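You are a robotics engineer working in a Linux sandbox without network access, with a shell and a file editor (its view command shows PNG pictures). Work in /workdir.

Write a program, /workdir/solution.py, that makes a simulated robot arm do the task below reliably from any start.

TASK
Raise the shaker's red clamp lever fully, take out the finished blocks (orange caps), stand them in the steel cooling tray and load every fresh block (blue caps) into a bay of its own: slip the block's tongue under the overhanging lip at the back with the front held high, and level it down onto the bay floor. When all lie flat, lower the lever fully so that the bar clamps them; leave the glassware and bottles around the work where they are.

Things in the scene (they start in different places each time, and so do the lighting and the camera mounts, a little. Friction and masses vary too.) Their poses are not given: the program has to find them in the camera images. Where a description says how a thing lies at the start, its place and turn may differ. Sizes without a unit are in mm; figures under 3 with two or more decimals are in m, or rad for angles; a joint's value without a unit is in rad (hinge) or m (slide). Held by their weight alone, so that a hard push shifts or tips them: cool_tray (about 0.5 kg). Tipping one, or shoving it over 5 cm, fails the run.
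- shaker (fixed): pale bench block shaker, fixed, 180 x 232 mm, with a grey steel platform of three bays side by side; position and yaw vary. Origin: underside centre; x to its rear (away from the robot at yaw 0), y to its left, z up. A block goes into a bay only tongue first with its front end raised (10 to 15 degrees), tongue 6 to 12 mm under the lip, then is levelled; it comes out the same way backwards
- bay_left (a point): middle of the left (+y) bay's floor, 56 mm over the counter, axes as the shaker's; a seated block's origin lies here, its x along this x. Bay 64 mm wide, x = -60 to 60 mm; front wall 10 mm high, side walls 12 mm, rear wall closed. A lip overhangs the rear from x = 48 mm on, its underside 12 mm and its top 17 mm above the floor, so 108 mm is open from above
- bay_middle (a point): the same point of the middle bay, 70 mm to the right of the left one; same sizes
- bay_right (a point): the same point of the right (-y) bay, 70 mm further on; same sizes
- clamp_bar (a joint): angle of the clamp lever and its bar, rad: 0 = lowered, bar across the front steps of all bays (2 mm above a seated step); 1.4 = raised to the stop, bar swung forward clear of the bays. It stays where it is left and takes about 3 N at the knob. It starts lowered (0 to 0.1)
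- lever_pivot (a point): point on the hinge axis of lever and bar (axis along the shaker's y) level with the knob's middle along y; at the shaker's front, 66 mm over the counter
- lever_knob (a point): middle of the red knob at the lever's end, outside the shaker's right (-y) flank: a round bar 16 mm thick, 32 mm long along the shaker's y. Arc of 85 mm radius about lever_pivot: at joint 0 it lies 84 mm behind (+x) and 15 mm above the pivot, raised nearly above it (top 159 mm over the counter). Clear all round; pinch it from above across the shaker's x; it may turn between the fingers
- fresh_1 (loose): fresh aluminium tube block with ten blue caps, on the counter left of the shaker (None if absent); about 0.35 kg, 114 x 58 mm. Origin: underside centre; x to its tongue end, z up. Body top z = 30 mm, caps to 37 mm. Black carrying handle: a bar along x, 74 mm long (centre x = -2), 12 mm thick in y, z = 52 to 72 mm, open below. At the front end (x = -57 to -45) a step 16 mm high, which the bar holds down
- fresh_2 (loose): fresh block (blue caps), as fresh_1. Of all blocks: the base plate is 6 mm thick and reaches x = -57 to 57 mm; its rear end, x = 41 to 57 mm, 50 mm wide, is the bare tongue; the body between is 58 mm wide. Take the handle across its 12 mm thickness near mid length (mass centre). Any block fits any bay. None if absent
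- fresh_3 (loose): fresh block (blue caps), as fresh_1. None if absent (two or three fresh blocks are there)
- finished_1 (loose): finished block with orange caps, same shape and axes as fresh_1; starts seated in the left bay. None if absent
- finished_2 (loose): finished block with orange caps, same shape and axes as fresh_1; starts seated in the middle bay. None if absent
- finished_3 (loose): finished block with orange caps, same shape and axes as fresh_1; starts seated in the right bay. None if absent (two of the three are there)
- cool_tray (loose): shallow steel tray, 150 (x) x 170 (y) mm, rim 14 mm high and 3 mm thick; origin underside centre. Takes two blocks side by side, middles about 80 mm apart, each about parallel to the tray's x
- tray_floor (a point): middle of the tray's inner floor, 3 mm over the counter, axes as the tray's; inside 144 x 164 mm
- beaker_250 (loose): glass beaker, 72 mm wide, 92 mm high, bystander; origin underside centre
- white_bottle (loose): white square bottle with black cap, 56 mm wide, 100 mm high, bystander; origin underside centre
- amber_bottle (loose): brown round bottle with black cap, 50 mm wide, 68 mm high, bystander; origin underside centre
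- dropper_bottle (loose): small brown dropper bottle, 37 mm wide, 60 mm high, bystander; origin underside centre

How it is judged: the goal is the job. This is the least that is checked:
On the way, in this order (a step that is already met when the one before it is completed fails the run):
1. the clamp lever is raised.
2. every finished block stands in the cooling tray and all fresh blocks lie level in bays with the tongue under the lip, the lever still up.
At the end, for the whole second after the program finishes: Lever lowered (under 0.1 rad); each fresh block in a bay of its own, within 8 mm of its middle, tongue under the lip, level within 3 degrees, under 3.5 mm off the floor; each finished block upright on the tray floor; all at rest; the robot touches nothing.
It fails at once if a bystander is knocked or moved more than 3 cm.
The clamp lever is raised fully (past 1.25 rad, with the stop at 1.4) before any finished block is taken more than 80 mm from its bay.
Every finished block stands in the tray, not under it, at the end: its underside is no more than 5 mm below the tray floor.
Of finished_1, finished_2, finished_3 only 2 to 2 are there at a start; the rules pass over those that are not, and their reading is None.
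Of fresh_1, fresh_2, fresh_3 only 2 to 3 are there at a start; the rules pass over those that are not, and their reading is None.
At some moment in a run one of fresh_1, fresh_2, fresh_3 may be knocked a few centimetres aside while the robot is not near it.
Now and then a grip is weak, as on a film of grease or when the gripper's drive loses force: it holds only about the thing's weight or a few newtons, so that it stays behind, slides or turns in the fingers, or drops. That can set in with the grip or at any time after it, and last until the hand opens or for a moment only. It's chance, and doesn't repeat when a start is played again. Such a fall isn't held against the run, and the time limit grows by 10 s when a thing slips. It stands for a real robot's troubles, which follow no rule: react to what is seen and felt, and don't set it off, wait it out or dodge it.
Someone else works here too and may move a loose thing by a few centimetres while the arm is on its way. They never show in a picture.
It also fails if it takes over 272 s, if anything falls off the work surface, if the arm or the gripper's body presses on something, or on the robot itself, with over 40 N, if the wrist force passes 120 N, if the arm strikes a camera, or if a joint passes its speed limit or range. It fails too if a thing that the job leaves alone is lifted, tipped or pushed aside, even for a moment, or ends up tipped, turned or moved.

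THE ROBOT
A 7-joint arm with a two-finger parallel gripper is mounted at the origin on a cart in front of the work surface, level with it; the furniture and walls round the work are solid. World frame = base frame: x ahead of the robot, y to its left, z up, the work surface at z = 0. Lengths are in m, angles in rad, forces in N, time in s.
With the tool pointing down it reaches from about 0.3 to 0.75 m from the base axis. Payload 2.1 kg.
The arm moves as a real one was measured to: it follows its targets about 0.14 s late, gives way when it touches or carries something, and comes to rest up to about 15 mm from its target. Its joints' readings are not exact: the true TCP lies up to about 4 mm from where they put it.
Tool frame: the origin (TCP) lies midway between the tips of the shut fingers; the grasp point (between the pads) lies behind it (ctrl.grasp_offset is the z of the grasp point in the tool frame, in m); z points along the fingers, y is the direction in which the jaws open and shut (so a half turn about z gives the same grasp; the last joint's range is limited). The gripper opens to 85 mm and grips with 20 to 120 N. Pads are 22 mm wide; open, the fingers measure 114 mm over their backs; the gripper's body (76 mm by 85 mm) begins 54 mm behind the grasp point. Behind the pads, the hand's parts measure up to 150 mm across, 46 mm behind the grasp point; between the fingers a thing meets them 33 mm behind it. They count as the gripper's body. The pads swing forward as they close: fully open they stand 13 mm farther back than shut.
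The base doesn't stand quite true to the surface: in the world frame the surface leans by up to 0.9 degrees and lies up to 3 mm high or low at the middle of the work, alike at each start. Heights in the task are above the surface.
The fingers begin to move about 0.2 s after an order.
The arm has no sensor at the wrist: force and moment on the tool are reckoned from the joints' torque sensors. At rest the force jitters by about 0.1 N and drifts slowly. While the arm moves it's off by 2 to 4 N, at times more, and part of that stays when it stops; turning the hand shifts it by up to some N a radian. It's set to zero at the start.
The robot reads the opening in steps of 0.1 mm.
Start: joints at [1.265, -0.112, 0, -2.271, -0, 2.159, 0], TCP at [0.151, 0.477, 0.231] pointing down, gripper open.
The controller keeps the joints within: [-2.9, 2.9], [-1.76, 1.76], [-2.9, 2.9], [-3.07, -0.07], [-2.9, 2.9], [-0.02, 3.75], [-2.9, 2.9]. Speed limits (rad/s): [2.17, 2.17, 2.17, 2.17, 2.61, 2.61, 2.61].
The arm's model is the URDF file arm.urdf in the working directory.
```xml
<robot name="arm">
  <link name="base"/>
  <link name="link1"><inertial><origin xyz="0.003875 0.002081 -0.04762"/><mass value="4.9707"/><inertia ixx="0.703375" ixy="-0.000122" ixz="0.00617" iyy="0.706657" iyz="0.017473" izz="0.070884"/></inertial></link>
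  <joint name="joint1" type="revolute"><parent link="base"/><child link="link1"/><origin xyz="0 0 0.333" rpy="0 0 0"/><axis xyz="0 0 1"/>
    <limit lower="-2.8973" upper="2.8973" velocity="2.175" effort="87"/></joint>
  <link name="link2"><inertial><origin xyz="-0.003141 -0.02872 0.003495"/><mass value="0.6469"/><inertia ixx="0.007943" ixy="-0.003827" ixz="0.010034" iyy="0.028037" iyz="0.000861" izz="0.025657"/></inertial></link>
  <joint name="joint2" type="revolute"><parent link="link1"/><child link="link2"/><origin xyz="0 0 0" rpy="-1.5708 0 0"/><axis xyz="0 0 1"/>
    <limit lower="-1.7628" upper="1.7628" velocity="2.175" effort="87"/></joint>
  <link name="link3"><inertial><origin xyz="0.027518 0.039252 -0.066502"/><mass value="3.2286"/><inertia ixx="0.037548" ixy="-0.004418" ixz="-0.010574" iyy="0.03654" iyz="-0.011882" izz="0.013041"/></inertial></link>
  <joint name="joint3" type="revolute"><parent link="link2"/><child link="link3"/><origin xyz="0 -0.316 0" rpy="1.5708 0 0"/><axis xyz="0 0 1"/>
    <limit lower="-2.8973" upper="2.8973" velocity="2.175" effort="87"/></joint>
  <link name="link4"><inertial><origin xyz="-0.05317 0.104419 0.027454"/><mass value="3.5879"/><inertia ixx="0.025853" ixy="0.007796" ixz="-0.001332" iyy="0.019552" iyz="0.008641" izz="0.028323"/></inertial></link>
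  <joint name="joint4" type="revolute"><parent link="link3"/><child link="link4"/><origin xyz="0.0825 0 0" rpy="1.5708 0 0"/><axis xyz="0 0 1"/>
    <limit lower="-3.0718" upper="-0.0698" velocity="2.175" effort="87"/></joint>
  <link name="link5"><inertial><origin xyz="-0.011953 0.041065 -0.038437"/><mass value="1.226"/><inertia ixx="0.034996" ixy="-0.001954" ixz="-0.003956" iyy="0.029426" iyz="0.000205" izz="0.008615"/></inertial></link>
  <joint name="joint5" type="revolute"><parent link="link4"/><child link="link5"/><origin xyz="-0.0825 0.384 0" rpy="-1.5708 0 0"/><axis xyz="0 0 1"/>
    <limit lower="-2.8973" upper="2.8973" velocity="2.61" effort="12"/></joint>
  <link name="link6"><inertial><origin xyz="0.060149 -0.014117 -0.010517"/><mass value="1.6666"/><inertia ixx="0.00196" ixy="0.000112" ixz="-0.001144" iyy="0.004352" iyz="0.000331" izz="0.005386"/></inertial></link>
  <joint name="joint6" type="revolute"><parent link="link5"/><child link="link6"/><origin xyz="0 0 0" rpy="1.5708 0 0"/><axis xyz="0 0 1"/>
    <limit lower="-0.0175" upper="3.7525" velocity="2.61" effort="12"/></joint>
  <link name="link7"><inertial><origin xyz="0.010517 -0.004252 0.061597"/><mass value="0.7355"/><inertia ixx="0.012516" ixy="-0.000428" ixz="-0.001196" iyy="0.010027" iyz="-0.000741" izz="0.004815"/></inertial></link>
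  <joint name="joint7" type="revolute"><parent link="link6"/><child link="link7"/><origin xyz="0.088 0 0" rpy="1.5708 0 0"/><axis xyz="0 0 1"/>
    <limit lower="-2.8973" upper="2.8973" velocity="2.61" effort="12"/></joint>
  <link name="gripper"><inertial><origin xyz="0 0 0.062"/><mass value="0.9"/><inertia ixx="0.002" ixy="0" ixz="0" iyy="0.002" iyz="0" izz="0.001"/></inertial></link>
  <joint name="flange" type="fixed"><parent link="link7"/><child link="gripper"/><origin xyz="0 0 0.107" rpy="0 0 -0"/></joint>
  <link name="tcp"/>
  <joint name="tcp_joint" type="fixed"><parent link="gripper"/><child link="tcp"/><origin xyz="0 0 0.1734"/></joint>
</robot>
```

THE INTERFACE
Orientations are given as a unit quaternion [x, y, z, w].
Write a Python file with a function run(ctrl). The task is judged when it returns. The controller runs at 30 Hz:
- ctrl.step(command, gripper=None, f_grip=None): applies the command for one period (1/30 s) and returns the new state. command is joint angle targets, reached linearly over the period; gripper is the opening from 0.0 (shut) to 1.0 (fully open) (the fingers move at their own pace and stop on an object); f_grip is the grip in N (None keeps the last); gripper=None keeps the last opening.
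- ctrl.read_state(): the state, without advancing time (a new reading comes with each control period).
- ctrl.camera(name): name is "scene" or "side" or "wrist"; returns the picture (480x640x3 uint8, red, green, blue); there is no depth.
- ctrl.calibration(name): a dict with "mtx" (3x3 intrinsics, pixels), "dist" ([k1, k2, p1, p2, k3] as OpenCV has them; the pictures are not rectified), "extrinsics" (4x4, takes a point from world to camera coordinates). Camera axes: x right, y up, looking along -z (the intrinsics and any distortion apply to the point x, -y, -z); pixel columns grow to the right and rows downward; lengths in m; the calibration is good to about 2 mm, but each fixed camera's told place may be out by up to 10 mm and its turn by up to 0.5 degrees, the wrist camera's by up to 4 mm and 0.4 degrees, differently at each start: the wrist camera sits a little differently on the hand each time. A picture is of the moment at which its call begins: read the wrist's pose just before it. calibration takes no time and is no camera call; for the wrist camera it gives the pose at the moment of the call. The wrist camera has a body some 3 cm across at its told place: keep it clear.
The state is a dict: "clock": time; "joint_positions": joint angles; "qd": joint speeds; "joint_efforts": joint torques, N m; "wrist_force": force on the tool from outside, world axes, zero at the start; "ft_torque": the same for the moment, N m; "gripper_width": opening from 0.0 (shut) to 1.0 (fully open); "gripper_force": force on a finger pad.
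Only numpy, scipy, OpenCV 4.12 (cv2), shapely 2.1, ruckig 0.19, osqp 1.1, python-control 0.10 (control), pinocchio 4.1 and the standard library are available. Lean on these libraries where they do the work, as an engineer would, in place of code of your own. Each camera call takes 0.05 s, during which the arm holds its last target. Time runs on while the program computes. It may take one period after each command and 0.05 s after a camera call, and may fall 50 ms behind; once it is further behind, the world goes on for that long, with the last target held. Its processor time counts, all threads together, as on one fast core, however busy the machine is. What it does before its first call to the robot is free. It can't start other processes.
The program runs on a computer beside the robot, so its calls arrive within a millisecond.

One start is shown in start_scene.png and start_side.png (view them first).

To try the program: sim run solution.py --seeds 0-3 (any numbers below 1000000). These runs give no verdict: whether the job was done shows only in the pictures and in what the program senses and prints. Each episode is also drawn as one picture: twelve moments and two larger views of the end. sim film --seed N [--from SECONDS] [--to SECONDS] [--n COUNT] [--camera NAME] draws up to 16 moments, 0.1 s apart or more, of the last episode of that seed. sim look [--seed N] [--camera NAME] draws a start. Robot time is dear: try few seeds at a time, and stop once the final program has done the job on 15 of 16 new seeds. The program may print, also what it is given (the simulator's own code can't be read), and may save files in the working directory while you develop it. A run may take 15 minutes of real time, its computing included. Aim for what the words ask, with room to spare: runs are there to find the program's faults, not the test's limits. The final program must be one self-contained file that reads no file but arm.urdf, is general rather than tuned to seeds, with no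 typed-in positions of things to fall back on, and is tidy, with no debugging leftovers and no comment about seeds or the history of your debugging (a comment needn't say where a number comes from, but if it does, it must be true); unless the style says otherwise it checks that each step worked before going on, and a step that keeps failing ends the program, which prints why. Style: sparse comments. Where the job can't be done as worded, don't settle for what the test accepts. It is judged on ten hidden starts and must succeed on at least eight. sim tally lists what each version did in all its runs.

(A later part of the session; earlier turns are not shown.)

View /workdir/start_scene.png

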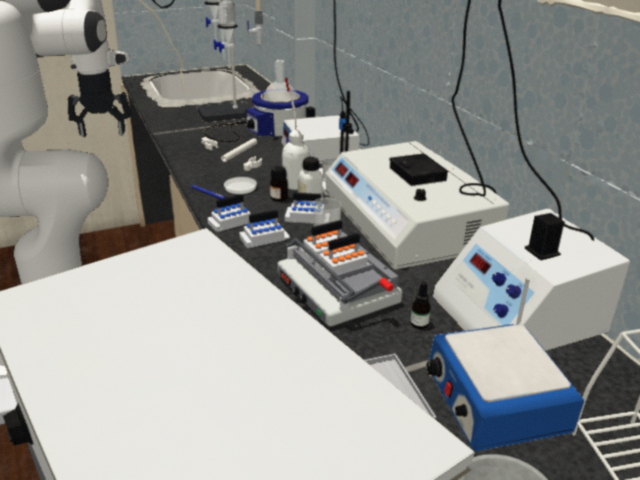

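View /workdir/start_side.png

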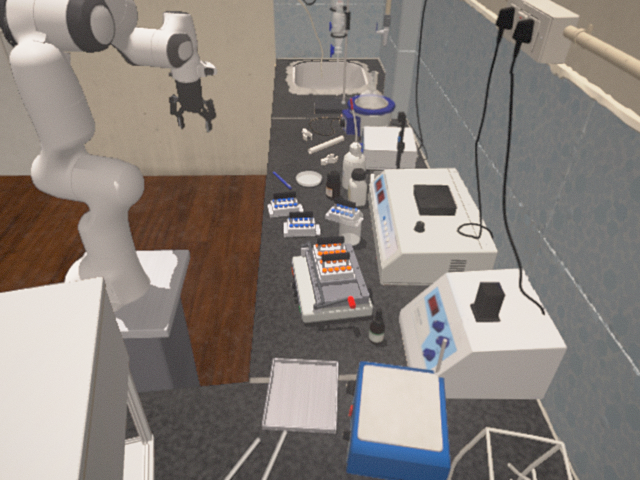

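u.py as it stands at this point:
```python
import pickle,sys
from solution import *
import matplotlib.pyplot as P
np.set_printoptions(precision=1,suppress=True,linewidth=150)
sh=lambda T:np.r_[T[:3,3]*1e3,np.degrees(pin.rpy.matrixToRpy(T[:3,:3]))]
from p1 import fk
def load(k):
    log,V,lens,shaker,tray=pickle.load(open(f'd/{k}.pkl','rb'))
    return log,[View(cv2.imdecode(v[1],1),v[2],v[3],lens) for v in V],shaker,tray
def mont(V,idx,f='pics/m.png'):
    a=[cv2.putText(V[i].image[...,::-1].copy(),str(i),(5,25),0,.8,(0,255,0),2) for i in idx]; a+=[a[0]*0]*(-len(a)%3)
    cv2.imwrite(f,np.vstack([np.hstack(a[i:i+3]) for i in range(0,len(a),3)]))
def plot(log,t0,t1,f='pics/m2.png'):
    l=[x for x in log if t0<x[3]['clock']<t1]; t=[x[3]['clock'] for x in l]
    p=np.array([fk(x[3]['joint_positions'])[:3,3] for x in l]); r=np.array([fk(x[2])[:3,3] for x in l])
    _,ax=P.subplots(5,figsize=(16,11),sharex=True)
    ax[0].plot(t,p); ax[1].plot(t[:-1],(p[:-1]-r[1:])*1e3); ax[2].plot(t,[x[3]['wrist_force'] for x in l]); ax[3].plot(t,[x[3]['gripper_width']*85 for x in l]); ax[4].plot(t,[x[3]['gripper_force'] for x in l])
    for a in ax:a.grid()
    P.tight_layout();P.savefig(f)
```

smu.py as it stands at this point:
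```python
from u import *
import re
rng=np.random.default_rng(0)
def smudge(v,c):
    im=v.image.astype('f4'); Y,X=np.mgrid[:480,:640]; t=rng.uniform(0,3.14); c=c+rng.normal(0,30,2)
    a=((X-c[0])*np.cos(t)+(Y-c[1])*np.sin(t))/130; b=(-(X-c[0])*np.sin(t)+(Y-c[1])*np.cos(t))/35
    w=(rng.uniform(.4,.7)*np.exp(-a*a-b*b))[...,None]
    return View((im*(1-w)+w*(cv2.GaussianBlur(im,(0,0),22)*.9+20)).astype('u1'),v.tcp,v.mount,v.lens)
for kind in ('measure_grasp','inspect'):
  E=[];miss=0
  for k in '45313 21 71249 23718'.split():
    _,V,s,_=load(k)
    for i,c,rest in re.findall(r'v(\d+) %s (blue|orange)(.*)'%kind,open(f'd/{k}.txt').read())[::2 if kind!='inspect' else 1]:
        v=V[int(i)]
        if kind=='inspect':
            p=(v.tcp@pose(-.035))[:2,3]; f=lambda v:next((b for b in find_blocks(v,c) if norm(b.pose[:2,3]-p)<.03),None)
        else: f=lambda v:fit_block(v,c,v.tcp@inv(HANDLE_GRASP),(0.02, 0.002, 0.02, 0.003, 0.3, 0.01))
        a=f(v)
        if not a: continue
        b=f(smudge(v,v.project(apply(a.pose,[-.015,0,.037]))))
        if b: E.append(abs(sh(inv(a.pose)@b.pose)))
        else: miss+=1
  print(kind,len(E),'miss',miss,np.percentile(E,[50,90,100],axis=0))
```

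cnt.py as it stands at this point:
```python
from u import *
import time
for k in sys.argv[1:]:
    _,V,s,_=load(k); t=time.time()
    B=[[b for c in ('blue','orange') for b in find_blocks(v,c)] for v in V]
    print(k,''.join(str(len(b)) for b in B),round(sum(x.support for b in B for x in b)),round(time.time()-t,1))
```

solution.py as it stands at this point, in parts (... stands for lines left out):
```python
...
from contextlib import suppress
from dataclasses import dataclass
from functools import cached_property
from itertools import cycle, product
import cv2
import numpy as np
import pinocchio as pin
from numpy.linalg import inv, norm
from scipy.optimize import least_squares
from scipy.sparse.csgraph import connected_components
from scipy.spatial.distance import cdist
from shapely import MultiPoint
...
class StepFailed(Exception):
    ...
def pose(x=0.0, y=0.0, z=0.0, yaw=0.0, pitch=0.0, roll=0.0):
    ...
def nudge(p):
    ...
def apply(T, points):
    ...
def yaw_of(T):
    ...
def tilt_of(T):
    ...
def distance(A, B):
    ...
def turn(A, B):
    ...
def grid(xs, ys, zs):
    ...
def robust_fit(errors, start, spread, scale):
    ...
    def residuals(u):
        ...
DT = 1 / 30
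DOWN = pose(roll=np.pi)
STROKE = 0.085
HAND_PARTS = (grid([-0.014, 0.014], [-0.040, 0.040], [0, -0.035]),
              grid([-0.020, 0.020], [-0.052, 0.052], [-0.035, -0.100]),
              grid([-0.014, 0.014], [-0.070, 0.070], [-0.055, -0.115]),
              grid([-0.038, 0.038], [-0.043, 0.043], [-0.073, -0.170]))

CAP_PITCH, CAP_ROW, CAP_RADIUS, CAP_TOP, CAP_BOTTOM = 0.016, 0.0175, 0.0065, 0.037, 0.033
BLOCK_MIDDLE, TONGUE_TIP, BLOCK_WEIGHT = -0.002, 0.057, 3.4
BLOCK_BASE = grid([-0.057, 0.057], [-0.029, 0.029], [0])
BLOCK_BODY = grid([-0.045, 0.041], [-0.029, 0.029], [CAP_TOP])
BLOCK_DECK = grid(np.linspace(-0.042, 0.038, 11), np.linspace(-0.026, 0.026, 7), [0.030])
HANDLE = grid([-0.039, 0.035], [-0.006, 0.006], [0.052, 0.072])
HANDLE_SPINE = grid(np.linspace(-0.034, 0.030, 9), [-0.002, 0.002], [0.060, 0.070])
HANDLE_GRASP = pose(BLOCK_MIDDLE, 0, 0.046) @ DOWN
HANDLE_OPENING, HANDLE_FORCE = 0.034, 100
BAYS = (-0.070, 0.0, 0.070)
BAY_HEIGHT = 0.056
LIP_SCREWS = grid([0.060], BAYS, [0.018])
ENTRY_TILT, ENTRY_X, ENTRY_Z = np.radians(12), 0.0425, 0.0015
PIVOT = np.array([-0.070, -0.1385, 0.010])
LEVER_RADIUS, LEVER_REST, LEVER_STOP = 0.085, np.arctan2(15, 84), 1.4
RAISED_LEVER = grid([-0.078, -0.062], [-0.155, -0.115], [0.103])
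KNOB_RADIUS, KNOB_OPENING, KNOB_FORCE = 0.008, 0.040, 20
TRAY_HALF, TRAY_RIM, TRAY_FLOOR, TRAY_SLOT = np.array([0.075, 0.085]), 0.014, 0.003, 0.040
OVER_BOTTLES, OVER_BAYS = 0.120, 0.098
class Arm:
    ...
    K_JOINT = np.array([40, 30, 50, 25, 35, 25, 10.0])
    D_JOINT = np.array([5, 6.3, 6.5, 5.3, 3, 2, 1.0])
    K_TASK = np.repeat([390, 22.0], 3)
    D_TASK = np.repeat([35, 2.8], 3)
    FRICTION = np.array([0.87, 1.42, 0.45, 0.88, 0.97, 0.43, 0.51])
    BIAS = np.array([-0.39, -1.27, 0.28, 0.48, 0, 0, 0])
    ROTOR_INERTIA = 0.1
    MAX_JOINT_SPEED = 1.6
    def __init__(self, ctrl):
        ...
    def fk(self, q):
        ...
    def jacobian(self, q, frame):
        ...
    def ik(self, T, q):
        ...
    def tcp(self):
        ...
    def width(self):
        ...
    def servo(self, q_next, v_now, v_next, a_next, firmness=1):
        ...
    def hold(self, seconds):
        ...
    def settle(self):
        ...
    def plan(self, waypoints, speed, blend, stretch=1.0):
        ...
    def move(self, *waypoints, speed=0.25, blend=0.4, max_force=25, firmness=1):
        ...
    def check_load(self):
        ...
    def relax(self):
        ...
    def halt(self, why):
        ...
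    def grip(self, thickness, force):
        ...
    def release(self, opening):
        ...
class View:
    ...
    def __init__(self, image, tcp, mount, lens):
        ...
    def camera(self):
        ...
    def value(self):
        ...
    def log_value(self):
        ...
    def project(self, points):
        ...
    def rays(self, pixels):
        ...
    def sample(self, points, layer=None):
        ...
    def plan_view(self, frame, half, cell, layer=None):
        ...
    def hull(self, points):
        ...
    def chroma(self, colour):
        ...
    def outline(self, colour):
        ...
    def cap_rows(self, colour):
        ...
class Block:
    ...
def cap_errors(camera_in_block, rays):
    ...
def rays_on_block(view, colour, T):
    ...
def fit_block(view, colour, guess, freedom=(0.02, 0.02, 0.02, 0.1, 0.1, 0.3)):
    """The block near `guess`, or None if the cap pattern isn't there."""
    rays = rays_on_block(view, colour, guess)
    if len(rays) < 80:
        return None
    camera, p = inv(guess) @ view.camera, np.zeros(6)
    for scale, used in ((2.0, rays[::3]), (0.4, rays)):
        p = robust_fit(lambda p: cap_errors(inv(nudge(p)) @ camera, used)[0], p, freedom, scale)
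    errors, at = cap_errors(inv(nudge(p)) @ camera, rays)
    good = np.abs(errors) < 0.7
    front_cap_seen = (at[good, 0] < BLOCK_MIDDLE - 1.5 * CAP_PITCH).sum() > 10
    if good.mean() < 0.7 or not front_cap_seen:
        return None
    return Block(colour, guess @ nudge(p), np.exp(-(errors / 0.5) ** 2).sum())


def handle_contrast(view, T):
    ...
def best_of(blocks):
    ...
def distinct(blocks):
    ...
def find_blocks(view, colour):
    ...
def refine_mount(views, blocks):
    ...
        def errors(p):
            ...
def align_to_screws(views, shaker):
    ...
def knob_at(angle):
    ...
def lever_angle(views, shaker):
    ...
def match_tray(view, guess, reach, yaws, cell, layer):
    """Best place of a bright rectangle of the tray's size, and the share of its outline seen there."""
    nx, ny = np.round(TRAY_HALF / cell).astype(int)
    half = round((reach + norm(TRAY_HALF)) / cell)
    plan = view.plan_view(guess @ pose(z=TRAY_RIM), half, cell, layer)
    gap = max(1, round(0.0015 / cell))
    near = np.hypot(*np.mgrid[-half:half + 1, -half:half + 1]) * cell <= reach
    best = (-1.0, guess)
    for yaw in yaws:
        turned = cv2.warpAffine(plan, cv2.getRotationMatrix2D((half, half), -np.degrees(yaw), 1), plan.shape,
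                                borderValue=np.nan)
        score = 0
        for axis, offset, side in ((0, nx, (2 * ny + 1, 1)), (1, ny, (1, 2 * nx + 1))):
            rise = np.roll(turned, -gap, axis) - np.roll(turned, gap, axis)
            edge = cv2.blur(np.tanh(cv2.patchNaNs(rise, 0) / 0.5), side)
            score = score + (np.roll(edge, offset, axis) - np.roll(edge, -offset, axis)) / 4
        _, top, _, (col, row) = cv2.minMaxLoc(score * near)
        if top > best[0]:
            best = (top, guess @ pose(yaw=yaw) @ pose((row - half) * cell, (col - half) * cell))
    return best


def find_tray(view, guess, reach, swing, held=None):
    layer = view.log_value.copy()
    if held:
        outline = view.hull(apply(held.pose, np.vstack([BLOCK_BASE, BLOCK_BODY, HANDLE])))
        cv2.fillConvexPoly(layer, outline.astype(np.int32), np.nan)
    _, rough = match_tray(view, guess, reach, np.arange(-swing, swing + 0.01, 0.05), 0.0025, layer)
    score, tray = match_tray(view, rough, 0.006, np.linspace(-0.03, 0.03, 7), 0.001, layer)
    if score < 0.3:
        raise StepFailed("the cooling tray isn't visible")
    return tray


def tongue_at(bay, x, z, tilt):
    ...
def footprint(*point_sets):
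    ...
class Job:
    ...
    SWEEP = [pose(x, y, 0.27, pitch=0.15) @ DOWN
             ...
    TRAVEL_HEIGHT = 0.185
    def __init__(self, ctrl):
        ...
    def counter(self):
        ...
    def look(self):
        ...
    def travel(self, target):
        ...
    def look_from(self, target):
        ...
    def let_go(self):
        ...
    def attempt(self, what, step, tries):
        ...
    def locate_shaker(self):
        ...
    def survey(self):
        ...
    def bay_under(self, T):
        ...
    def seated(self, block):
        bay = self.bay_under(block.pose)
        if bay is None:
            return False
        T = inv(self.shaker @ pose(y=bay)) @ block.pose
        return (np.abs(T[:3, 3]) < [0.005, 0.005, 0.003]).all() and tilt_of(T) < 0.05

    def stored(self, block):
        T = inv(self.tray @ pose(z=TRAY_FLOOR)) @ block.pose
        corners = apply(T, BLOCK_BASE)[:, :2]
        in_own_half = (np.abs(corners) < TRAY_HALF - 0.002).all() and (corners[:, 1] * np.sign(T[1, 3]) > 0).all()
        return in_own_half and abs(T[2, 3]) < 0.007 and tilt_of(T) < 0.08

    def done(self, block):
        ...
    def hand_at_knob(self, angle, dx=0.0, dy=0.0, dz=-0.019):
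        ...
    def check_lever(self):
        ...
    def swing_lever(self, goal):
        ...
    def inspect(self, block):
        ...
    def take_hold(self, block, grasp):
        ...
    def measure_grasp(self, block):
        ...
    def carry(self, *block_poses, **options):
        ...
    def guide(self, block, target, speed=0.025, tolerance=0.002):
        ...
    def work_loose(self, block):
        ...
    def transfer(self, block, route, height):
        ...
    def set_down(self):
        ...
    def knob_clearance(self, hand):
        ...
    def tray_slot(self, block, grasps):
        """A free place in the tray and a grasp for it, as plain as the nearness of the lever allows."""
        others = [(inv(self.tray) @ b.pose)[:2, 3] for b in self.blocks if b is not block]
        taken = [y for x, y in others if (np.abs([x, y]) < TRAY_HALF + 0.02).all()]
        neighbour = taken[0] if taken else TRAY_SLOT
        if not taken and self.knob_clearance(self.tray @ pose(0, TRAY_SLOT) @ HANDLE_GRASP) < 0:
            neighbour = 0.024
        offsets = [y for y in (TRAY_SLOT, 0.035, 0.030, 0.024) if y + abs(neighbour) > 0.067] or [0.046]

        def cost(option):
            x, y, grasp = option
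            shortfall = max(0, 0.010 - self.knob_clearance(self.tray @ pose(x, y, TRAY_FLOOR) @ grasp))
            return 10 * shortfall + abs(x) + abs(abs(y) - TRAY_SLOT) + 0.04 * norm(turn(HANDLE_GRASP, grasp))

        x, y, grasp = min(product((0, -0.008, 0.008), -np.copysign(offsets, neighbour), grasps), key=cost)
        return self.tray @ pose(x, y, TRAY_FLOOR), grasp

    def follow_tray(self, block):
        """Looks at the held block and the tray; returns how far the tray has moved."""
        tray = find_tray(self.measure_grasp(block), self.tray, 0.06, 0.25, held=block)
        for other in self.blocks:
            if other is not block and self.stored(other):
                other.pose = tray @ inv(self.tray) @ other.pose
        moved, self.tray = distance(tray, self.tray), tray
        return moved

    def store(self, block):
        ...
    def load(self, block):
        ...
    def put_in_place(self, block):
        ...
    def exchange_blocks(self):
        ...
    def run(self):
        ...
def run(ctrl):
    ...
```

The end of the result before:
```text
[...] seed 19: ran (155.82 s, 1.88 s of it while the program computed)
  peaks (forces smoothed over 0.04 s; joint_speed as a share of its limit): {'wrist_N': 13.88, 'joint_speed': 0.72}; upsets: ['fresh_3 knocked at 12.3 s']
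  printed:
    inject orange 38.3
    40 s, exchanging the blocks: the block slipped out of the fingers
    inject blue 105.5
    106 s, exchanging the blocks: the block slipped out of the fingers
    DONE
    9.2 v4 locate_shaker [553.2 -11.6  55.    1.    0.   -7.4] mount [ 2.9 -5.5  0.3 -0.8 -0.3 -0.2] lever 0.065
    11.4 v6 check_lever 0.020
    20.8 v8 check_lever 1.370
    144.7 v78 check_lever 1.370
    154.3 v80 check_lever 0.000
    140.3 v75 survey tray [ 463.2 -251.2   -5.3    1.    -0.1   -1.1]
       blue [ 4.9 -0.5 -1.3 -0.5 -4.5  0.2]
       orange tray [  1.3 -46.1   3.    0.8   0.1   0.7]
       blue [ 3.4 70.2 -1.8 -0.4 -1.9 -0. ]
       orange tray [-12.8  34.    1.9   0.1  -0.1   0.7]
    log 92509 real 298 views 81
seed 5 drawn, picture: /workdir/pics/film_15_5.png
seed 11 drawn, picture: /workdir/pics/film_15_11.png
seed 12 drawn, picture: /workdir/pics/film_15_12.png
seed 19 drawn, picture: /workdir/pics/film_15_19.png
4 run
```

```bash
cd /workdir; awk '$1>62&&$1<80' d/63490.txt; for k in 68482 63490 28380 92509; do echo $k; grep -h inspect d/$k.txt; done; grep -B3 -A3 -m3 "\-2[23]\.[0-9] *-*0.[0-9 ]\]$" d/92509.txt | tail -8; python3 -c "
from u import *
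import re
l,V,s,_=load('63490'); plot(l,64,80)
i=[int(m) for m in re.findall(r'\n7[5-8]\.\d v(\d+) inspect',open('d/63490.txt').read())][0]
o=[V[i-2],V[i-1],V[i]]
for k in ('68482','28380','92509'):
    _,W,_,_=load(k); t=re.findall(r'\n([\d.]+) v(\d+) inspect',open(f'd/{k}.txt').read())
    o+=[W[next(int(b) for a,b in t if float(a)>T)] for T in (40,106)]
mont(o,range(9))"
```

View /workdir/pics/m.png

```text
63.0 v31 inspect orange [-0.8 70.6 -0.4 -0.3 -1.3 -0.1]
66.3 v33 measure_grasp orange [-1.3 70.3 -0.2 -0.4 -0.6 -0.6] grasp [ -1.2  -0.5  45.3   0.1 -23.1   0.3]
67.4 v34 measure_grasp orange [ 0.1 70.3 13.1 -0.1 11.9  0.1] grasp [ -1.2  -0.5  45.2   0.2 -23.    0.2]
68.1 v35 measure_grasp orange [-13.8  69.8  14.4  -0.   12.1   0. ] grasp [ -1.2  -0.5  45.2   0.2 -23.    0.2]
71.5 v36 measure_grasp orange [ -68.6 -221.    40.9    0.     1.4   10.3] grasp [ -0.4  -0.5  46.4   0.2 -24.4   0.2]
71.5 v36 follow_tray [ 451.3 -262.8   -5.1    1.     0.     2.3]
73.0 v37 measure_grasp orange tray [-7.2 24.4 26.8 -0.1 -0.   0. ] grasp [ -0.4  -0.6  46.4   0.2 -24.4   0.3]
73.0 v37 follow_tray [ 449.8 -262.9   -5.1    1.     0.     2.3]
77.5 v38 inspect orange tray [-4.6 23.3  2.4  0.2 -2.1  0.1]
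68482
31.3 v14 inspect orange [-0.7  0.9 -0.1 -0.1 -1.5 -0.1]
48.4 v24 inspect orange [ 16.9   0.6  11.1  -0.2 -11.4   1.5]
62.4 v31 inspect orange tray [  4.  -40.4   2.2   0.2  -3.   -0. ]
64.5 v32 inspect orange [-1.  69.4  0.  -0.2 -1.5 -0. ]
78.7 v39 inspect orange tray [ 3.9 35.1  1.9  0.5 -2.8 -0. ]
80.9 v40 inspect blue [ 12.4 268.5 -56.6   1.2  -3.4  -8.1]
96.1 v49 inspect blue [  2.3 -69.6  -0.8   0.7  -1.8  -0.1]
98.3 v50 inspect blue [-131.1  259.3  -57.5   -1.1   -3.3   15.2]
114.8 v59 inspect orange tray [ 1.4 29.9  2.   0.5 -2.7  0. ]
116.6 v60 inspect blue [-102.9  153.3  -57.4    1.    -3.4  -15.3]
130.6 v69 inspect blue [ 3.1 -0.1 -0.9  0.4 -2.1  0.1]
132.9 v70 inspect blue [-98.7 398.6 -56.6   1.   -3.5  14.3]
147.7 v79 inspect blue [ 3.  70.6 -0.7  0.9 -2.3  0.1]
63490
31.0 v14 inspect orange [  1.6 -70.2  -0.   -0.2  -1.2  -0.1]
49.5 v24 inspect orange tray [46.2 16.3 11.2  1.1 -8.6 -9.2]
61.0 v30 inspect orange tray [  3.6 -45.8   3.    0.1  -2.1  -0.1]
63.0 v31 inspect orange [-0.8 70.6 -0.4 -0.3 -1.3 -0.1]
77.5 v38 inspect orange tray [-4.6 23.3  2.4  0.2 -2.1  0.1]
88.0 v44 inspect orange tray [-11.2  23.8   2.6  -0.1  -2.1  -0.5]
100.6 v50 inspect orange tray [-4.6 23.1  2.5 -0.1 -2.1  0.2]
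111.2 v56 inspect orange tray [-11.8  23.    2.7   0.1  -2.   -1. ]
130.6 v66 inspect orange tray [-20.   40.    7.6  -0.5   4.1  -4.8]
143.1 v72 inspect orange tray [-4.9 23.   2.6 -0.2 -1.8  0.2]
153.9 v78 inspect orange tray [-11.9  24.    2.8   0.2  -1.9  -0.9]
166.5 v84 inspect orange tray [-4.7 23.2  2.6  0.1 -2.   0.2]
177.1 v90 inspect orange tray [-11.8  23.    2.4   0.2  -2.2  -0.9]
189.7 v96 inspect orange tray [-5.  22.7  2.7 -0.1 -2.   0.2]
28380
31.3 v14 inspect orange [ -0.3 -70.5   0.2   0.1  -1.6   0. ]
50.8 v24 inspect orange tray [  2.8 -19.2   4.    0.5  -2.8  -4.4]
61.9 v30 inspect orange tray [  4.6 -40.4   4.2   0.1  -3.   -0. ]
64.0 v31 inspect orange [-0.  68.9 -0.2 -0.1 -1.5  0.1]
78.2 v38 inspect orange tray [ 4.3 39.5  3.6  0.2 -2.9 -0. ]
80.4 v39 inspect blue [ 98.4 179.1 -57.1   0.6  -2.3  -0.6]
95.2 v48 inspect blue [  3.1 -69.7  -0.   -0.   -2.    0.1]
96.7 v49 inspect blue [-129.7  225.2  -57.6    0.4   -2.7  -22.8]
114.4 v58 inspect orange tray [ 2.7 39.5  3.7  0.5 -2.7 -0.1]
116.5 v59 inspect blue [ 1.4 67.6 -0.3  0.  -1.8 -0.3]
118.0 v60 inspect blue [  7.  293.3 -57.4   0.1  -3.3  -7.8]
133.3 v69 inspect blue [ 3.1  0.1 -0.2  0.1 -1.8  0.1]
142.5 v75 inspect blue [ 3.   0.2 -0.3  0.3 -1.7  0.1]
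92509
31.3 v14 inspect orange [  0.6 -69.6  -0.1  -0.2  -1.4  -0.1]
51.1 v25 inspect orange tray [-17.3 -44.8   8.4  -0.4   4.   -2.1]
62.9 v31 inspect orange tray [  4.5 -46.5   3.   -0.1  -2.9   0.1]
65.0 v32 inspect orange [-0.3 70.  -0.3 -0.5 -1.2 -0.1]
80.6 v40 inspect orange tray [-4.2 34.   2.9  0.1 -2.3  0.1]
83.1 v41 inspect blue [-119.8  337.7  -58.2    0.1   -2.8   21.6]
97.9 v50 inspect blue [ 2.6  0.1 -0.5  0.1 -1.8  0.1]
99.9 v51 inspect blue [-115.4  419.4  -58.     0.1   -2.8   13.5]
116.9 v60 inspect blue [ 2.6  0.2 -0.6  0.2 -1.8  0.1]
119.0 v61 inspect blue [-96.3 370.4 -57.9   0.1  -2.7   2. ]
133.2 v70 inspect blue [ 2.6 70.  -0.8 -0.2 -1.8  0. ]
142.0 v76 inspect blue [ 2.7  0.1 -0.6  0.  -1.8  0.1]
58.8 v30 follow_tray [ 460.8 -251.3   -5.3    1.    -0.1   -0.6]
62.9 v31 inspect orange tray [  4.5 -46.5   3.   -0.1  -2.9   0.1]
65.0 v32 inspect orange [-0.3 70.  -0.3 -0.5 -1.2 -0.1]
68.2 v34 measure_grasp orange [-0.8 69.8 -0.  -0.6 -0.4 -0.6] grasp [ -1.3  -0.6  45.3   0.1 -23.1   0.2]
69.7 v35 measure_grasp orange [ 1.8 70.4 10.9 -0.  10.3  0. ] grasp [ -1.1  -0.6  47.8   0.2 -21.4   0.2]
70.6 v36 measure_grasp orange [-0.1 69.4 13.4 -0.1 12.1 -0.1] grasp [ -1.1  -0.6  47.8   0.3 -21.5   0.2]
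71.3 v37 measure_grasp orange [-13.5  69.7  14.7  -0.1  12.    0.1] grasp [ -1.1  -0.6  47.8   0.3 -21.5   0.2]
```

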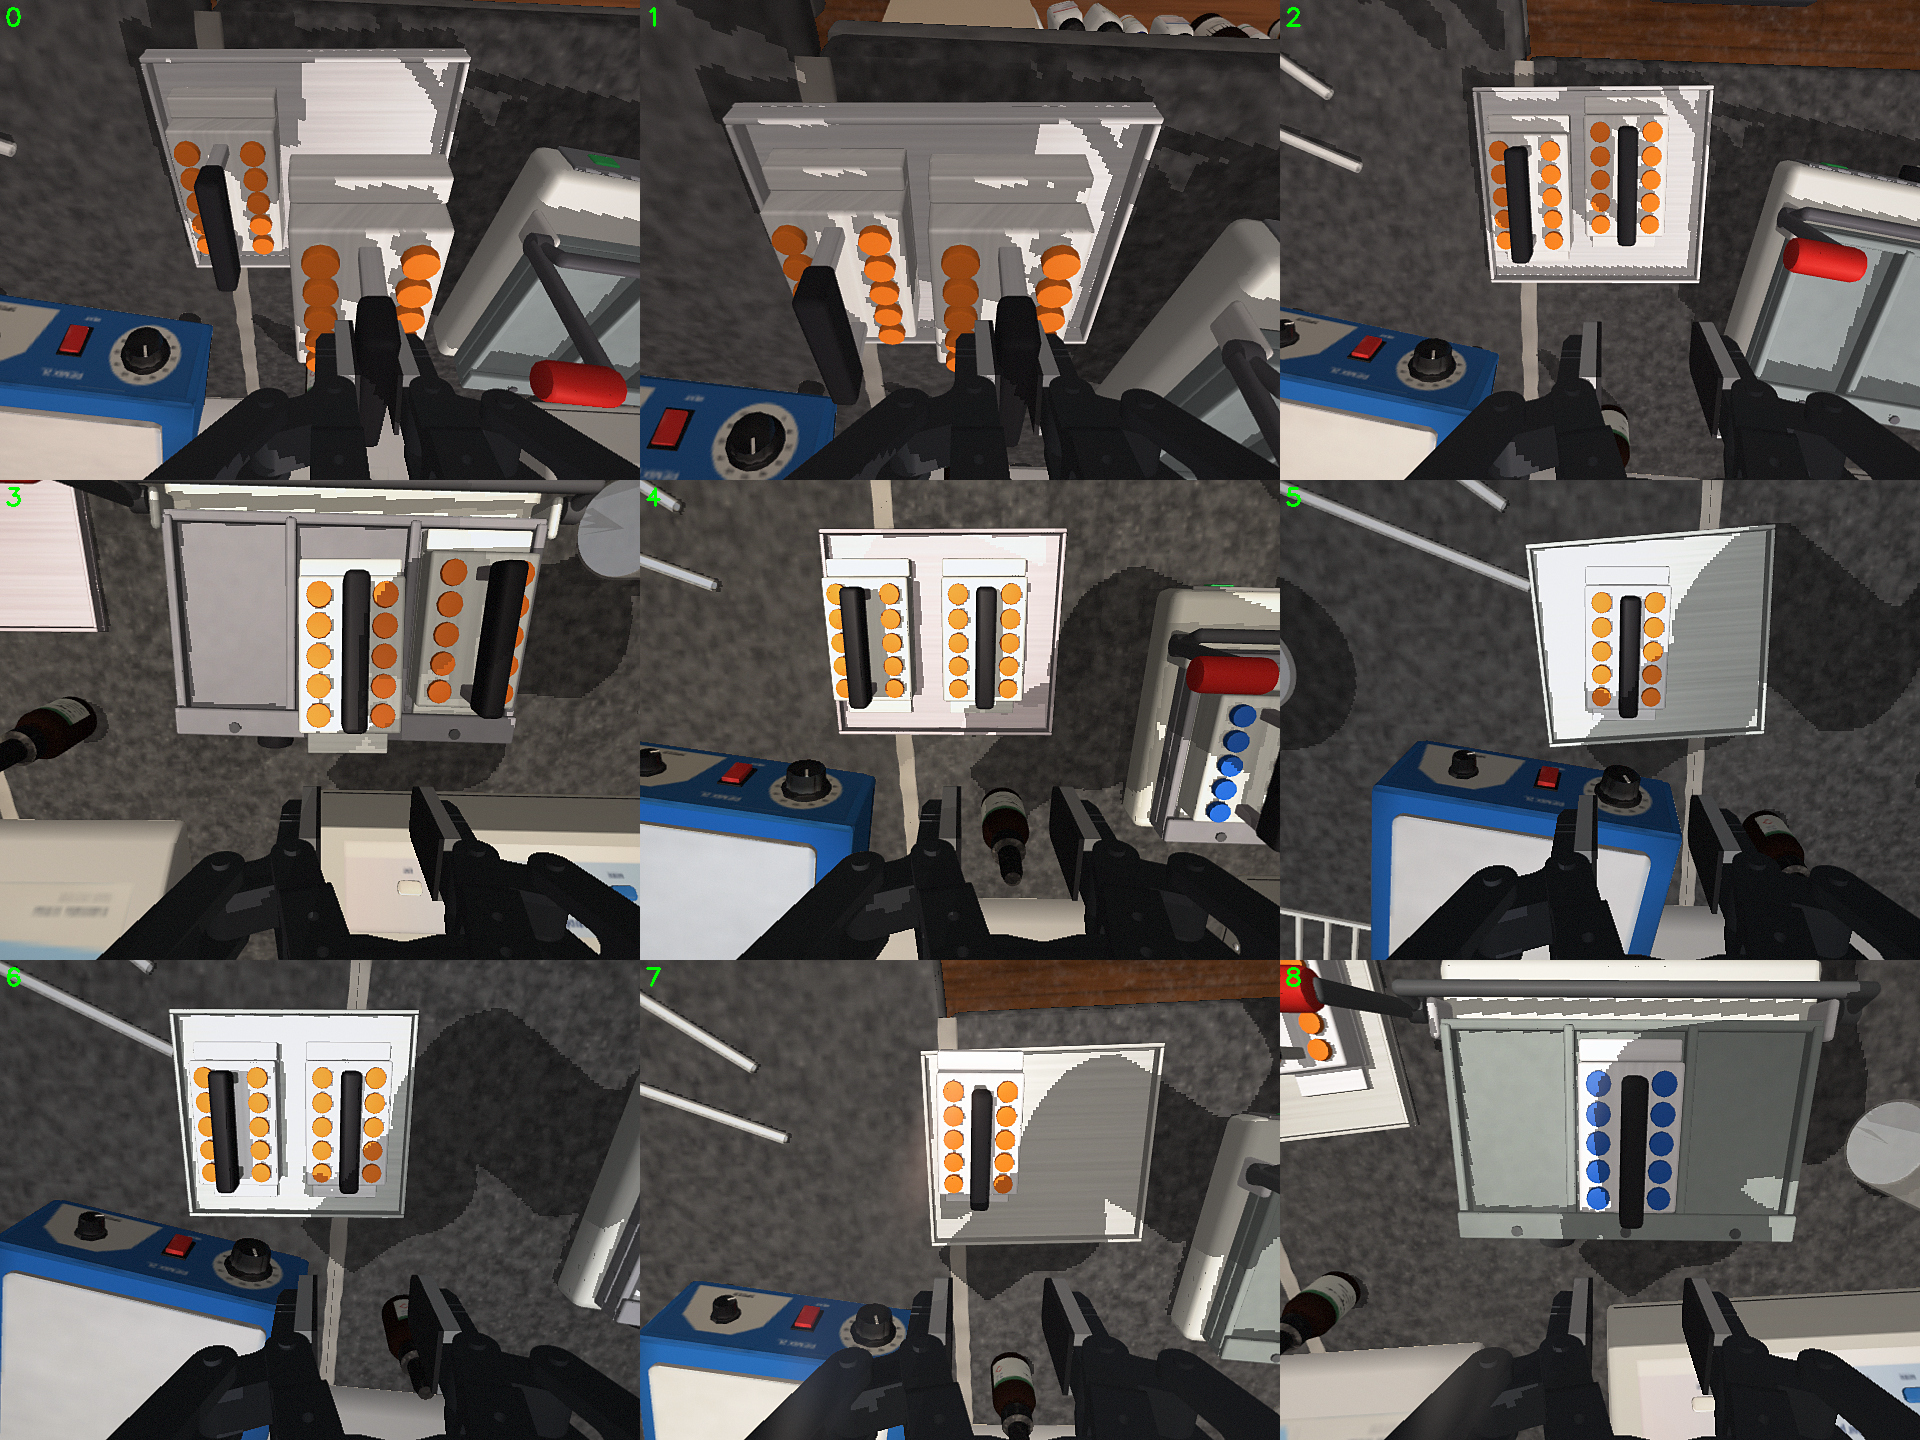

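```bash
cd /workdir; cat > tr.py <<'E'
from u import *
import re
out=[]
for k in '68482 63490 28380 92509 23718 21 71249 98779'.split():
    _,V,s,T=load(k); txt=open(f'd/{k}.txt').read(); o=[]
    for i,g in re.findall(r'v(\d+) measure_grasp.*grasp \[(.*)\]\n.*follow_tray',txt)[:6]:
        v=V[int(i)]; g=np.array(g.split(),float); H=v.tcp@inv(pose(*g[:3]/1e3,*np.radians(g[:2:-1])))
        t=find_tray(v,T,.06,.25,Block('o',H)); o.append(sh(inv(T)@t)[[0,1,5]])
        if k in('68482','63490'):
            cv2.polylines(v.image,[v.hull(apply(t,grid([-.075,.075],[-.085,.085],[.014]))).round().astype(int)],True,(0,255,0)); out.append(v)
    print(k,*o)
mont(out,range(9))
E
python3 tr.py; grep 'survey tray' d/68482.txt
cat > bias.py <<'E'
from u import *
import solution as S,re
D=[]
for k in '68482 63490 28380 92509 71249'.split():
    _,V,s,T=load(k); txt=open(f'd/{k}.txt').read(); d=[]
    for i,c in re.findall(r'v(\d+) inspect (blue|orange)',txt)[-5:]:
        v=V[int(i)]; d.append((v,c,min(find_blocks(v,c),key=lambda b:distance(b.pose,v.tcp)).pose,s))
    D.append(d)
for r,b,p in [(6.5,33,16),(6.3,33,16),(6.7,33,16),(6.5,32,16),(6.5,34,16),(6.5,33,16.05),(6.5,33,15.95)]:
    S.CAP_RADIUS,S.CAP_BOTTOM,S.CAP_PITCH=r/1e3,b/1e3,p/1e3
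    F=[[(fit_block(v,c,P),s) for v,c,P,s in d] for d in D]
    print(r,b,p,[round(float(np.mean([sh(inv(s)@f.pose)[4] for f,s in x])),1) for x in F],round(sum(f.support for x in F for f,s in x)))
E
python3 bias.py
```

View /workdir/pics/m.png

```text
68482 [-1.   0.5  0. ] [-2.   1.5  0. ] [-2.   1.5  0. ] [-0.  0.  0.] [-1. -5.  0.]
63490 [6.    0.01  0.573] [5.    0.    0.573] [ 1.5   -0.01   0.573] [-0. -0.  0.] [ 1.5 -0.   0. ] [-1. -1.  0.]
28380 [0.01  1.5   0.573] [-0.     2.5    0.573] [-0. -0.  0.] [-1.   0.5  0. ]
92509 [-1.5    0.01   0.573] [-1.4971 -0.1049  1.1459] [-2.4969 -0.1249  1.7189] [-7.5 -1.5  0. ]
23718 [-1.5 -0.5  0. ] [-2.5 -1.5  0. ] [-1.5 -1.5  0. ] [-2.5 -2.5  0. ]
21 [-1.   0.5  0. ] [-2.   1.5  0. ] [-1. -0.  0.] [-1.5  0.   0. ]
71249 [ 1. -0.  0.] [-1.9899  1.4801  0.573 ] [ 1. -0.  0.] [ 0.  -0.5  0. ]
98779 [ 0.     0.    -0.573] [-1.  0.  0.] [ 0.     0.    -0.573] [-1.0099 -0.99   -0.573 ]
29.2 v13 survey tray [ 491.3 -278.4   -4.8    0.8    0.    -2.3]
46.1 v23 survey tray [ 492.3 -278.3   -4.7    0.8    0.    -2.3]
113.7 v58 survey tray [ 491.6 -279.    -4.8    0.8    0.    -2.3]
154.9 v84 survey tray [ 491.6 -279.    -4.8    0.8    0.    -2.3]
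6.5 33 16 [-2.9, -2.0, -2.4, -2.2, -1.9] 8753
6.3 33 16 [-0.7, 0.1, -0.3, -0.2, -0.4] 9547
6.7 33 16 [-4.5, -5.0, -4.5, -4.5, -4.2] 6985
6.5 32 16 [-3.8, -3.2, -3.5, -3.3, -3.1] 8283
6.5 34 16 [-2.1, -1.2, -1.5, -1.3, -1.2] 9203
6.5 33 16.05 [-2.4, -1.4, -1.9, -1.6, -1.4] 8771
6.5 33 15.95 [-3.3, -2.7, -2.9, -2.7, -2.4] 8708
```

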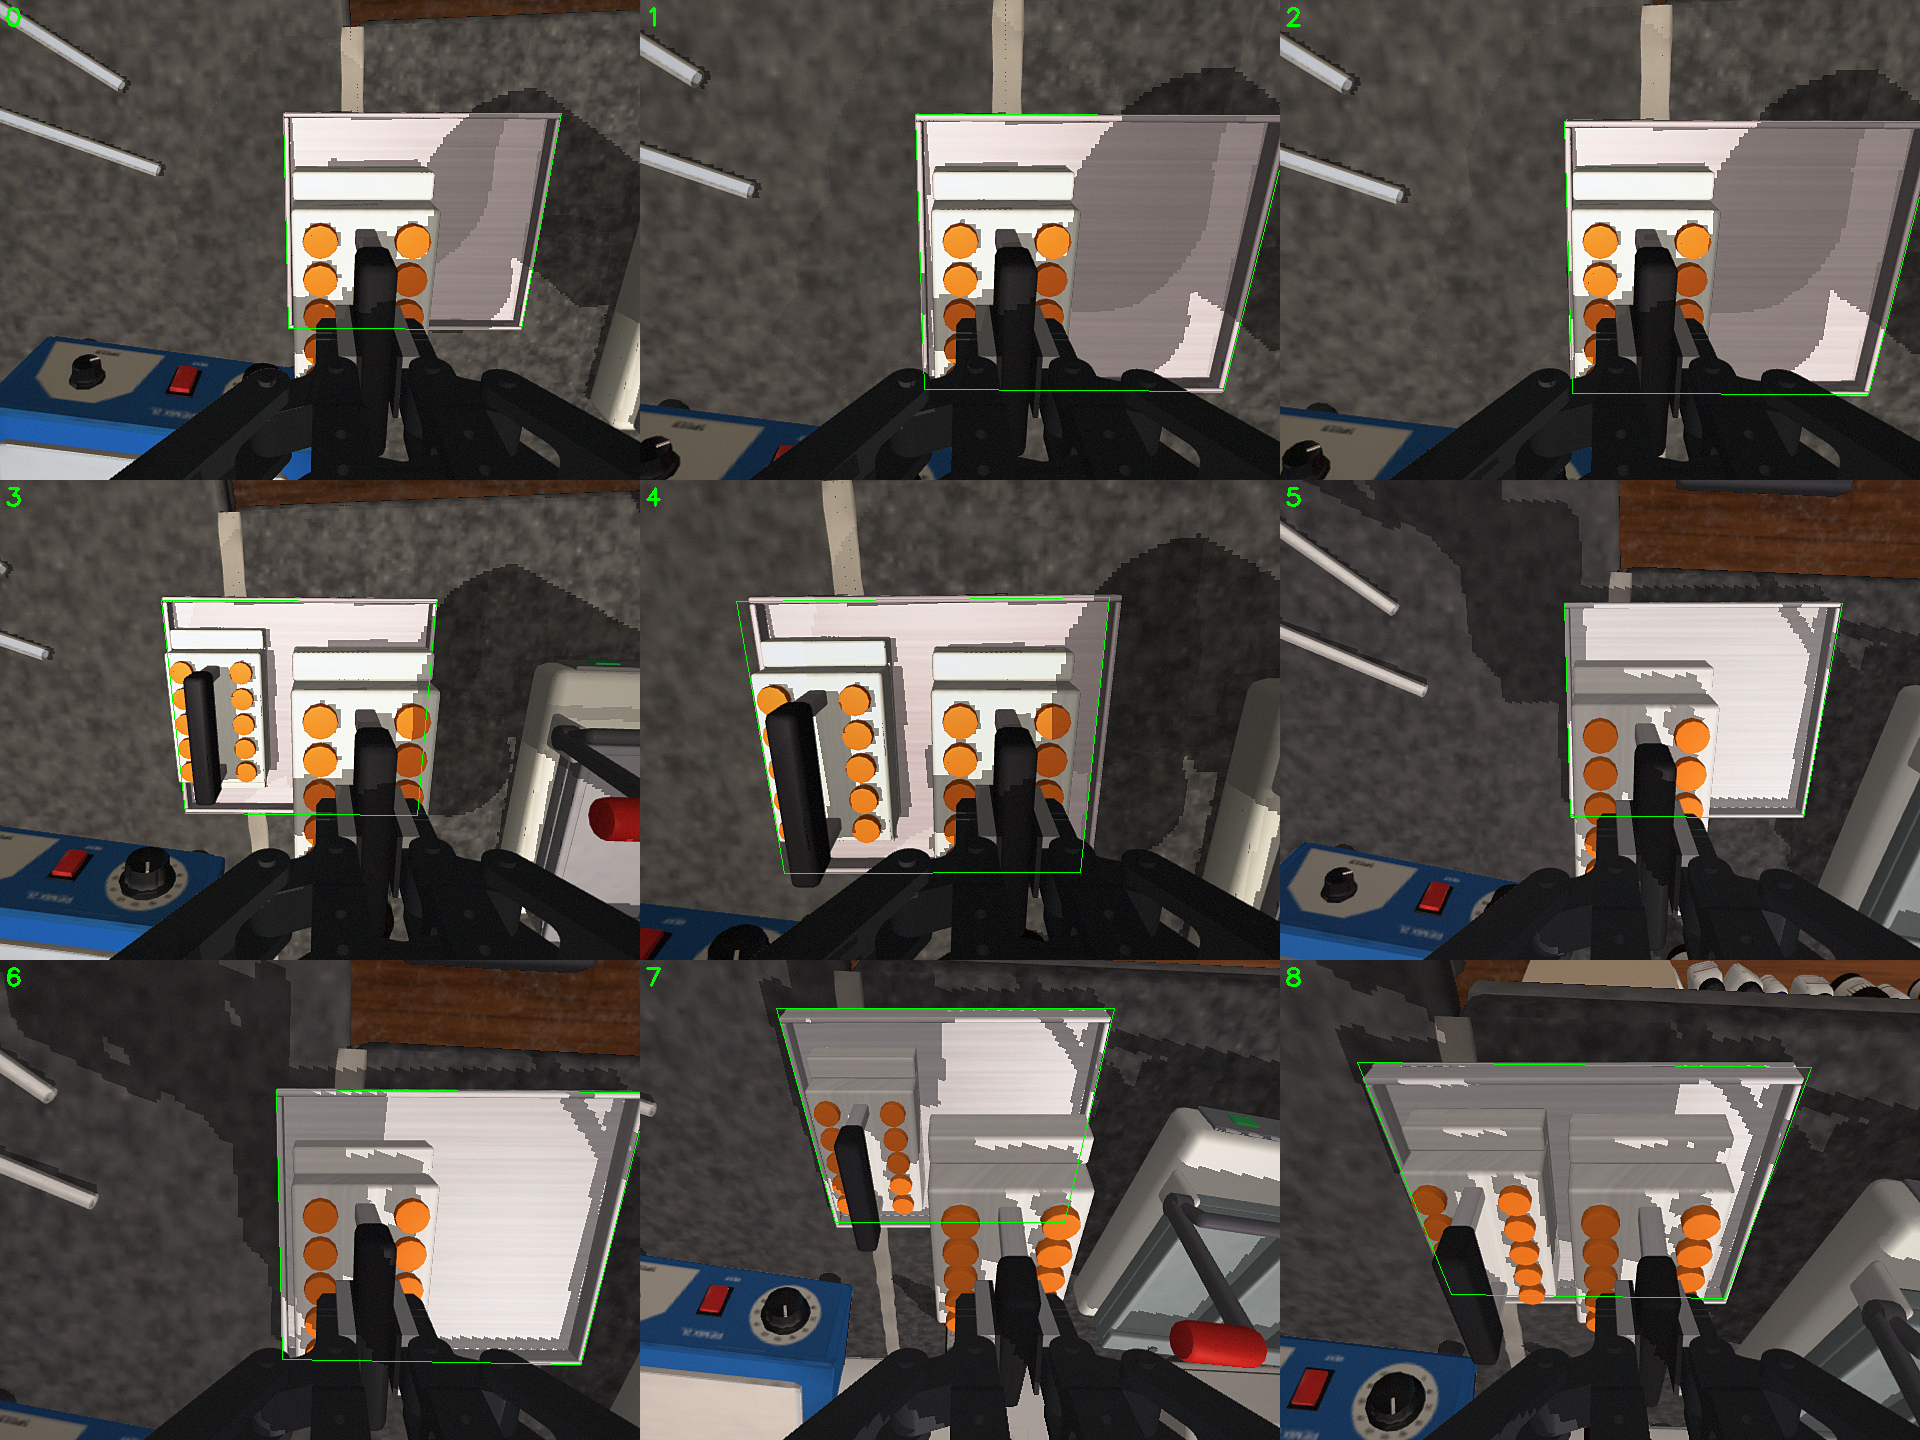

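```bash
cd /workdir; python3 - <<'E'
s=open('solution.py').read()
def R(a,b):
    global s
    assert s.count(a)==1,a
    s=s.replace(a,b)
def B(a,b,c):
    global s
    i=s.index(a); j=s.index(b,i); s=s[:i]+c+s[j:]
R("0.0175, 0.0065,","0.0175, 0.0063,")
B("    camera, p = inv(guess) @ view.camera","    good = np.abs(errors)",'''    # The seventh parameter is how far, in mm, the outlines bleed beyond the caps.
    camera, p = inv(guess) @ view.camera, np.zeros(7)
    for scale, used in ((2.0, rays[::3]), (0.4, rays)):
        p = robust_fit(lambda p: cap_errors(inv(nudge(p)) @ camera, used)[0] - p[6], p, (*freedom, 0.1), scale)
    errors, at = cap_errors(inv(nudge(p)) @ camera, rays)
''')
R('''            score = score + (np.roll(edge, offset, axis) - np.roll(edge, -offset, axis)) / 4
''','''            # Seen from outside, a wall's outline is its foot instead of its top.
            low, high = (offset + round(max(0, sign * eye[axis] - TRAY_HALF[axis]) * TRAY_RIM / eye[2] / cell)
                         for sign in (-1, 1))
            score = score + (np.roll(edge, low, axis) - np.roll(edge, -high, axis)) / 4
''')
R("    best = (-1.0, guess)\n","    eye = (inv(guess) @ view.camera)[:3, 3]\n    best = (-1.0, guess)\n")
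R("    layer = view.log_value.copy()\n","    # Closing removes the shaded inner walls, whose edges would rival the rim's.\n    layer = cv2.morphologyEx(view.log_value, cv2.MORPH_CLOSE, np.ones((21, 21), np.uint8))\n")
B("        in_own_half =","    def done(",'''        on_floor = (np.abs(corners) < TRAY_HALF).all() and abs(T[2, 3]) < 0.005 and tilt_of(T) < 0.06
        all_arrived = all(self.over_tray(b) for b in self.blocks if b.colour == block.colour)
        leaves_room = (corners[:, 1] * np.sign(T[1, 3]) > 0).all()
        return on_floor and (all_arrived or leaves_room)

''')
R("    def stored(",'''    def over_tray(self, block):
        return (np.abs((inv(self.tray) @ block.pose)[:2, 3]) < TRAY_HALF + 0.02).all()

    def stored(''')
B("        others = [(inv(self.tray)","        neighbour = taken[0]",'''        taken = [(inv(self.tray) @ b.pose)[1, 3] for b in self.blocks if b is not block and self.over_tray(b)]
''')
R("other is not block and self.stored(other)","other is not block and self.over_tray(other)")
B("    def stored(","    def done(",'''    def on_tray_floor(self, block):
        T = inv(self.tray @ pose(z=TRAY_FLOOR)) @ block.pose
        return (np.abs(apply(T, BLOCK_BASE)[:, :2]) < TRAY_HALF).all() and abs(T[2, 3]) < 0.007 and tilt_of(T) < 0.06

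    def stored(self, block):
        """On the tray's floor, and in one half of it if another block is still to come."""
        y = apply(inv(self.tray) @ block.pose, BLOCK_BASE)[:, 1]
        all_in = all(self.on_tray_floor(b) for b in self.blocks if b.colour == block.colour)
        return self.on_tray_floor(block) and (all_in or y.min() > 0 or y.max() < 0)

''')
open('solution.py','w').write(s)
E
cat > tr.py <<'E'
from u import *
import re,solution as S
rng=np.random.default_rng(0); mt=S.match_tray; sc=[]
def m2(*a):
    r=mt(*a); sc.append(r[0]); return r
S.match_tray=m2
for k in '68482 63490 28380 92509 23718 21 71249 98779 45313'.split():
    _,V,s,T=load(k); txt=open(f'd/{k}.txt').read(); o=[]; sc.clear()
    g=np.array(re.findall(r'survey tray \[(.*)\]',txt)[0].split(),float); T=pose(*g[:3]/1e3,*np.radians(g[:2:-1]))
    J=lambda:T@pose(*rng.uniform(-.025,.025,2),yaw=rng.uniform(-.15,.15))
    for i,g in re.findall(r'v(\d+) measure_grasp.*grasp \[(.*)\]\n.*follow_tray',txt)[:6]:
        v=V[int(i)]; g=np.array(g.split(),float); H=v.tcp@inv(pose(*g[:3]/1e3,*np.radians(g[:2:-1])))
        o+=[sh(inv(T)@find_tray(v,J(),.06,.25,Block('o',H)))[[0,1,5]] for _ in range(4)]
    p=[sh(inv(T)@find_tray(v,J(),.16,.7))[[0,1,5]] for v in V if v.tcp[1,3]<-.26 and v.tcp[2,3]>.265]
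    print(k,np.min(o,0).round(1),np.max(o,0).round(1),np.abs(p).max(0).round(1),round(min(sc[1::2]),2))
E
python3 tr.py; sed -i 's/^for r,b,p in .*/for r,b,p in [(6.3,33,16),(6.3,32,16),(6.3,33.5,16),(6.3,34,16)]:/' bias.py; python3 bias.py; python3 smu.py;  OMP_NUM_THREADS=1 python3 cnt.py 45313 98779 71249
```

```text
68482 [-1.6 -4.5 -2.6] [-0.1  1.4  0.2] [0.6 0.5 0.2] 0.39
63490 [-2.3 -0.1 -0.9] [-0.2  1.3  0.3] [0.5 0.6 0.5] 0.46
28380 [-0.9  0.2 -0.3] [1.3 2.5 0.6] [0.4 0.7 0.2] 0.56
92509 [-1.2 -0.8 -1. ] [ 1.3  2.  -0.2] [0.7 1.1 0.6] 0.41
23718 [-1.4 -1.1 -0.2] [-0.1  1.   0.5] [1.  0.5 0.4] 0.42
21 [-1.3 -0.9 -0.4] [0.7 0.7 0.2] [0.4 0.8 0.3] 0.59
71249 [-1.  -0.1 -0.1] [0.5 2.3 0.7] [0.4 0.7 0.4] 0.54
98779 [-0.7  0.4 -0.8] [ 0.6  2.1 -0. ] [0.8 1.2 0.3] 0.43
45313 [-1.7 -0.   0.1] [-0.3  0.8  0.7] [0.5 0.5 0.4] 0.56
6.3 33 16 [-0.6, -0.4, -0.2, -0.2, -0.3] 9539
6.3 32 16 [-0.8, -0.5, -0.3, -0.3, -0.4] 9248
6.3 33.5 16 [-0.5, -0.4, -0.2, -0.2, -0.3] 9555
6.3 34 16 [-0.5, -0.4, -0.2, -0.2, -0.4] 9471
measure_grasp 61 miss 0 [[0.0886 0.0106 0.0572 0.0078 0.0914 0.0141]
 [0.2037 0.0263 0.1192 0.0229 0.2234 0.0338]
 [0.4569 0.0594 0.1992 0.0398 0.5407 0.0743]]
inspect 42 miss 2 [[0.06   0.0497 0.0652 0.0806 0.0788 0.0132]
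 [0.1044 0.0937 0.1742 0.1633 0.1636 0.0251]
 [0.1965 0.2052 0.2539 0.3282 0.2951 0.0534]]
45313 33321111342100000122000112232100100001110011011211002201131433313 22871 7.3
98779 222211112222112222112221110001110000121100000001110011011202202 18769 5.6
71249 3222111133210000012100011211001000003221110011011211002201130432311 21720 7.0
```

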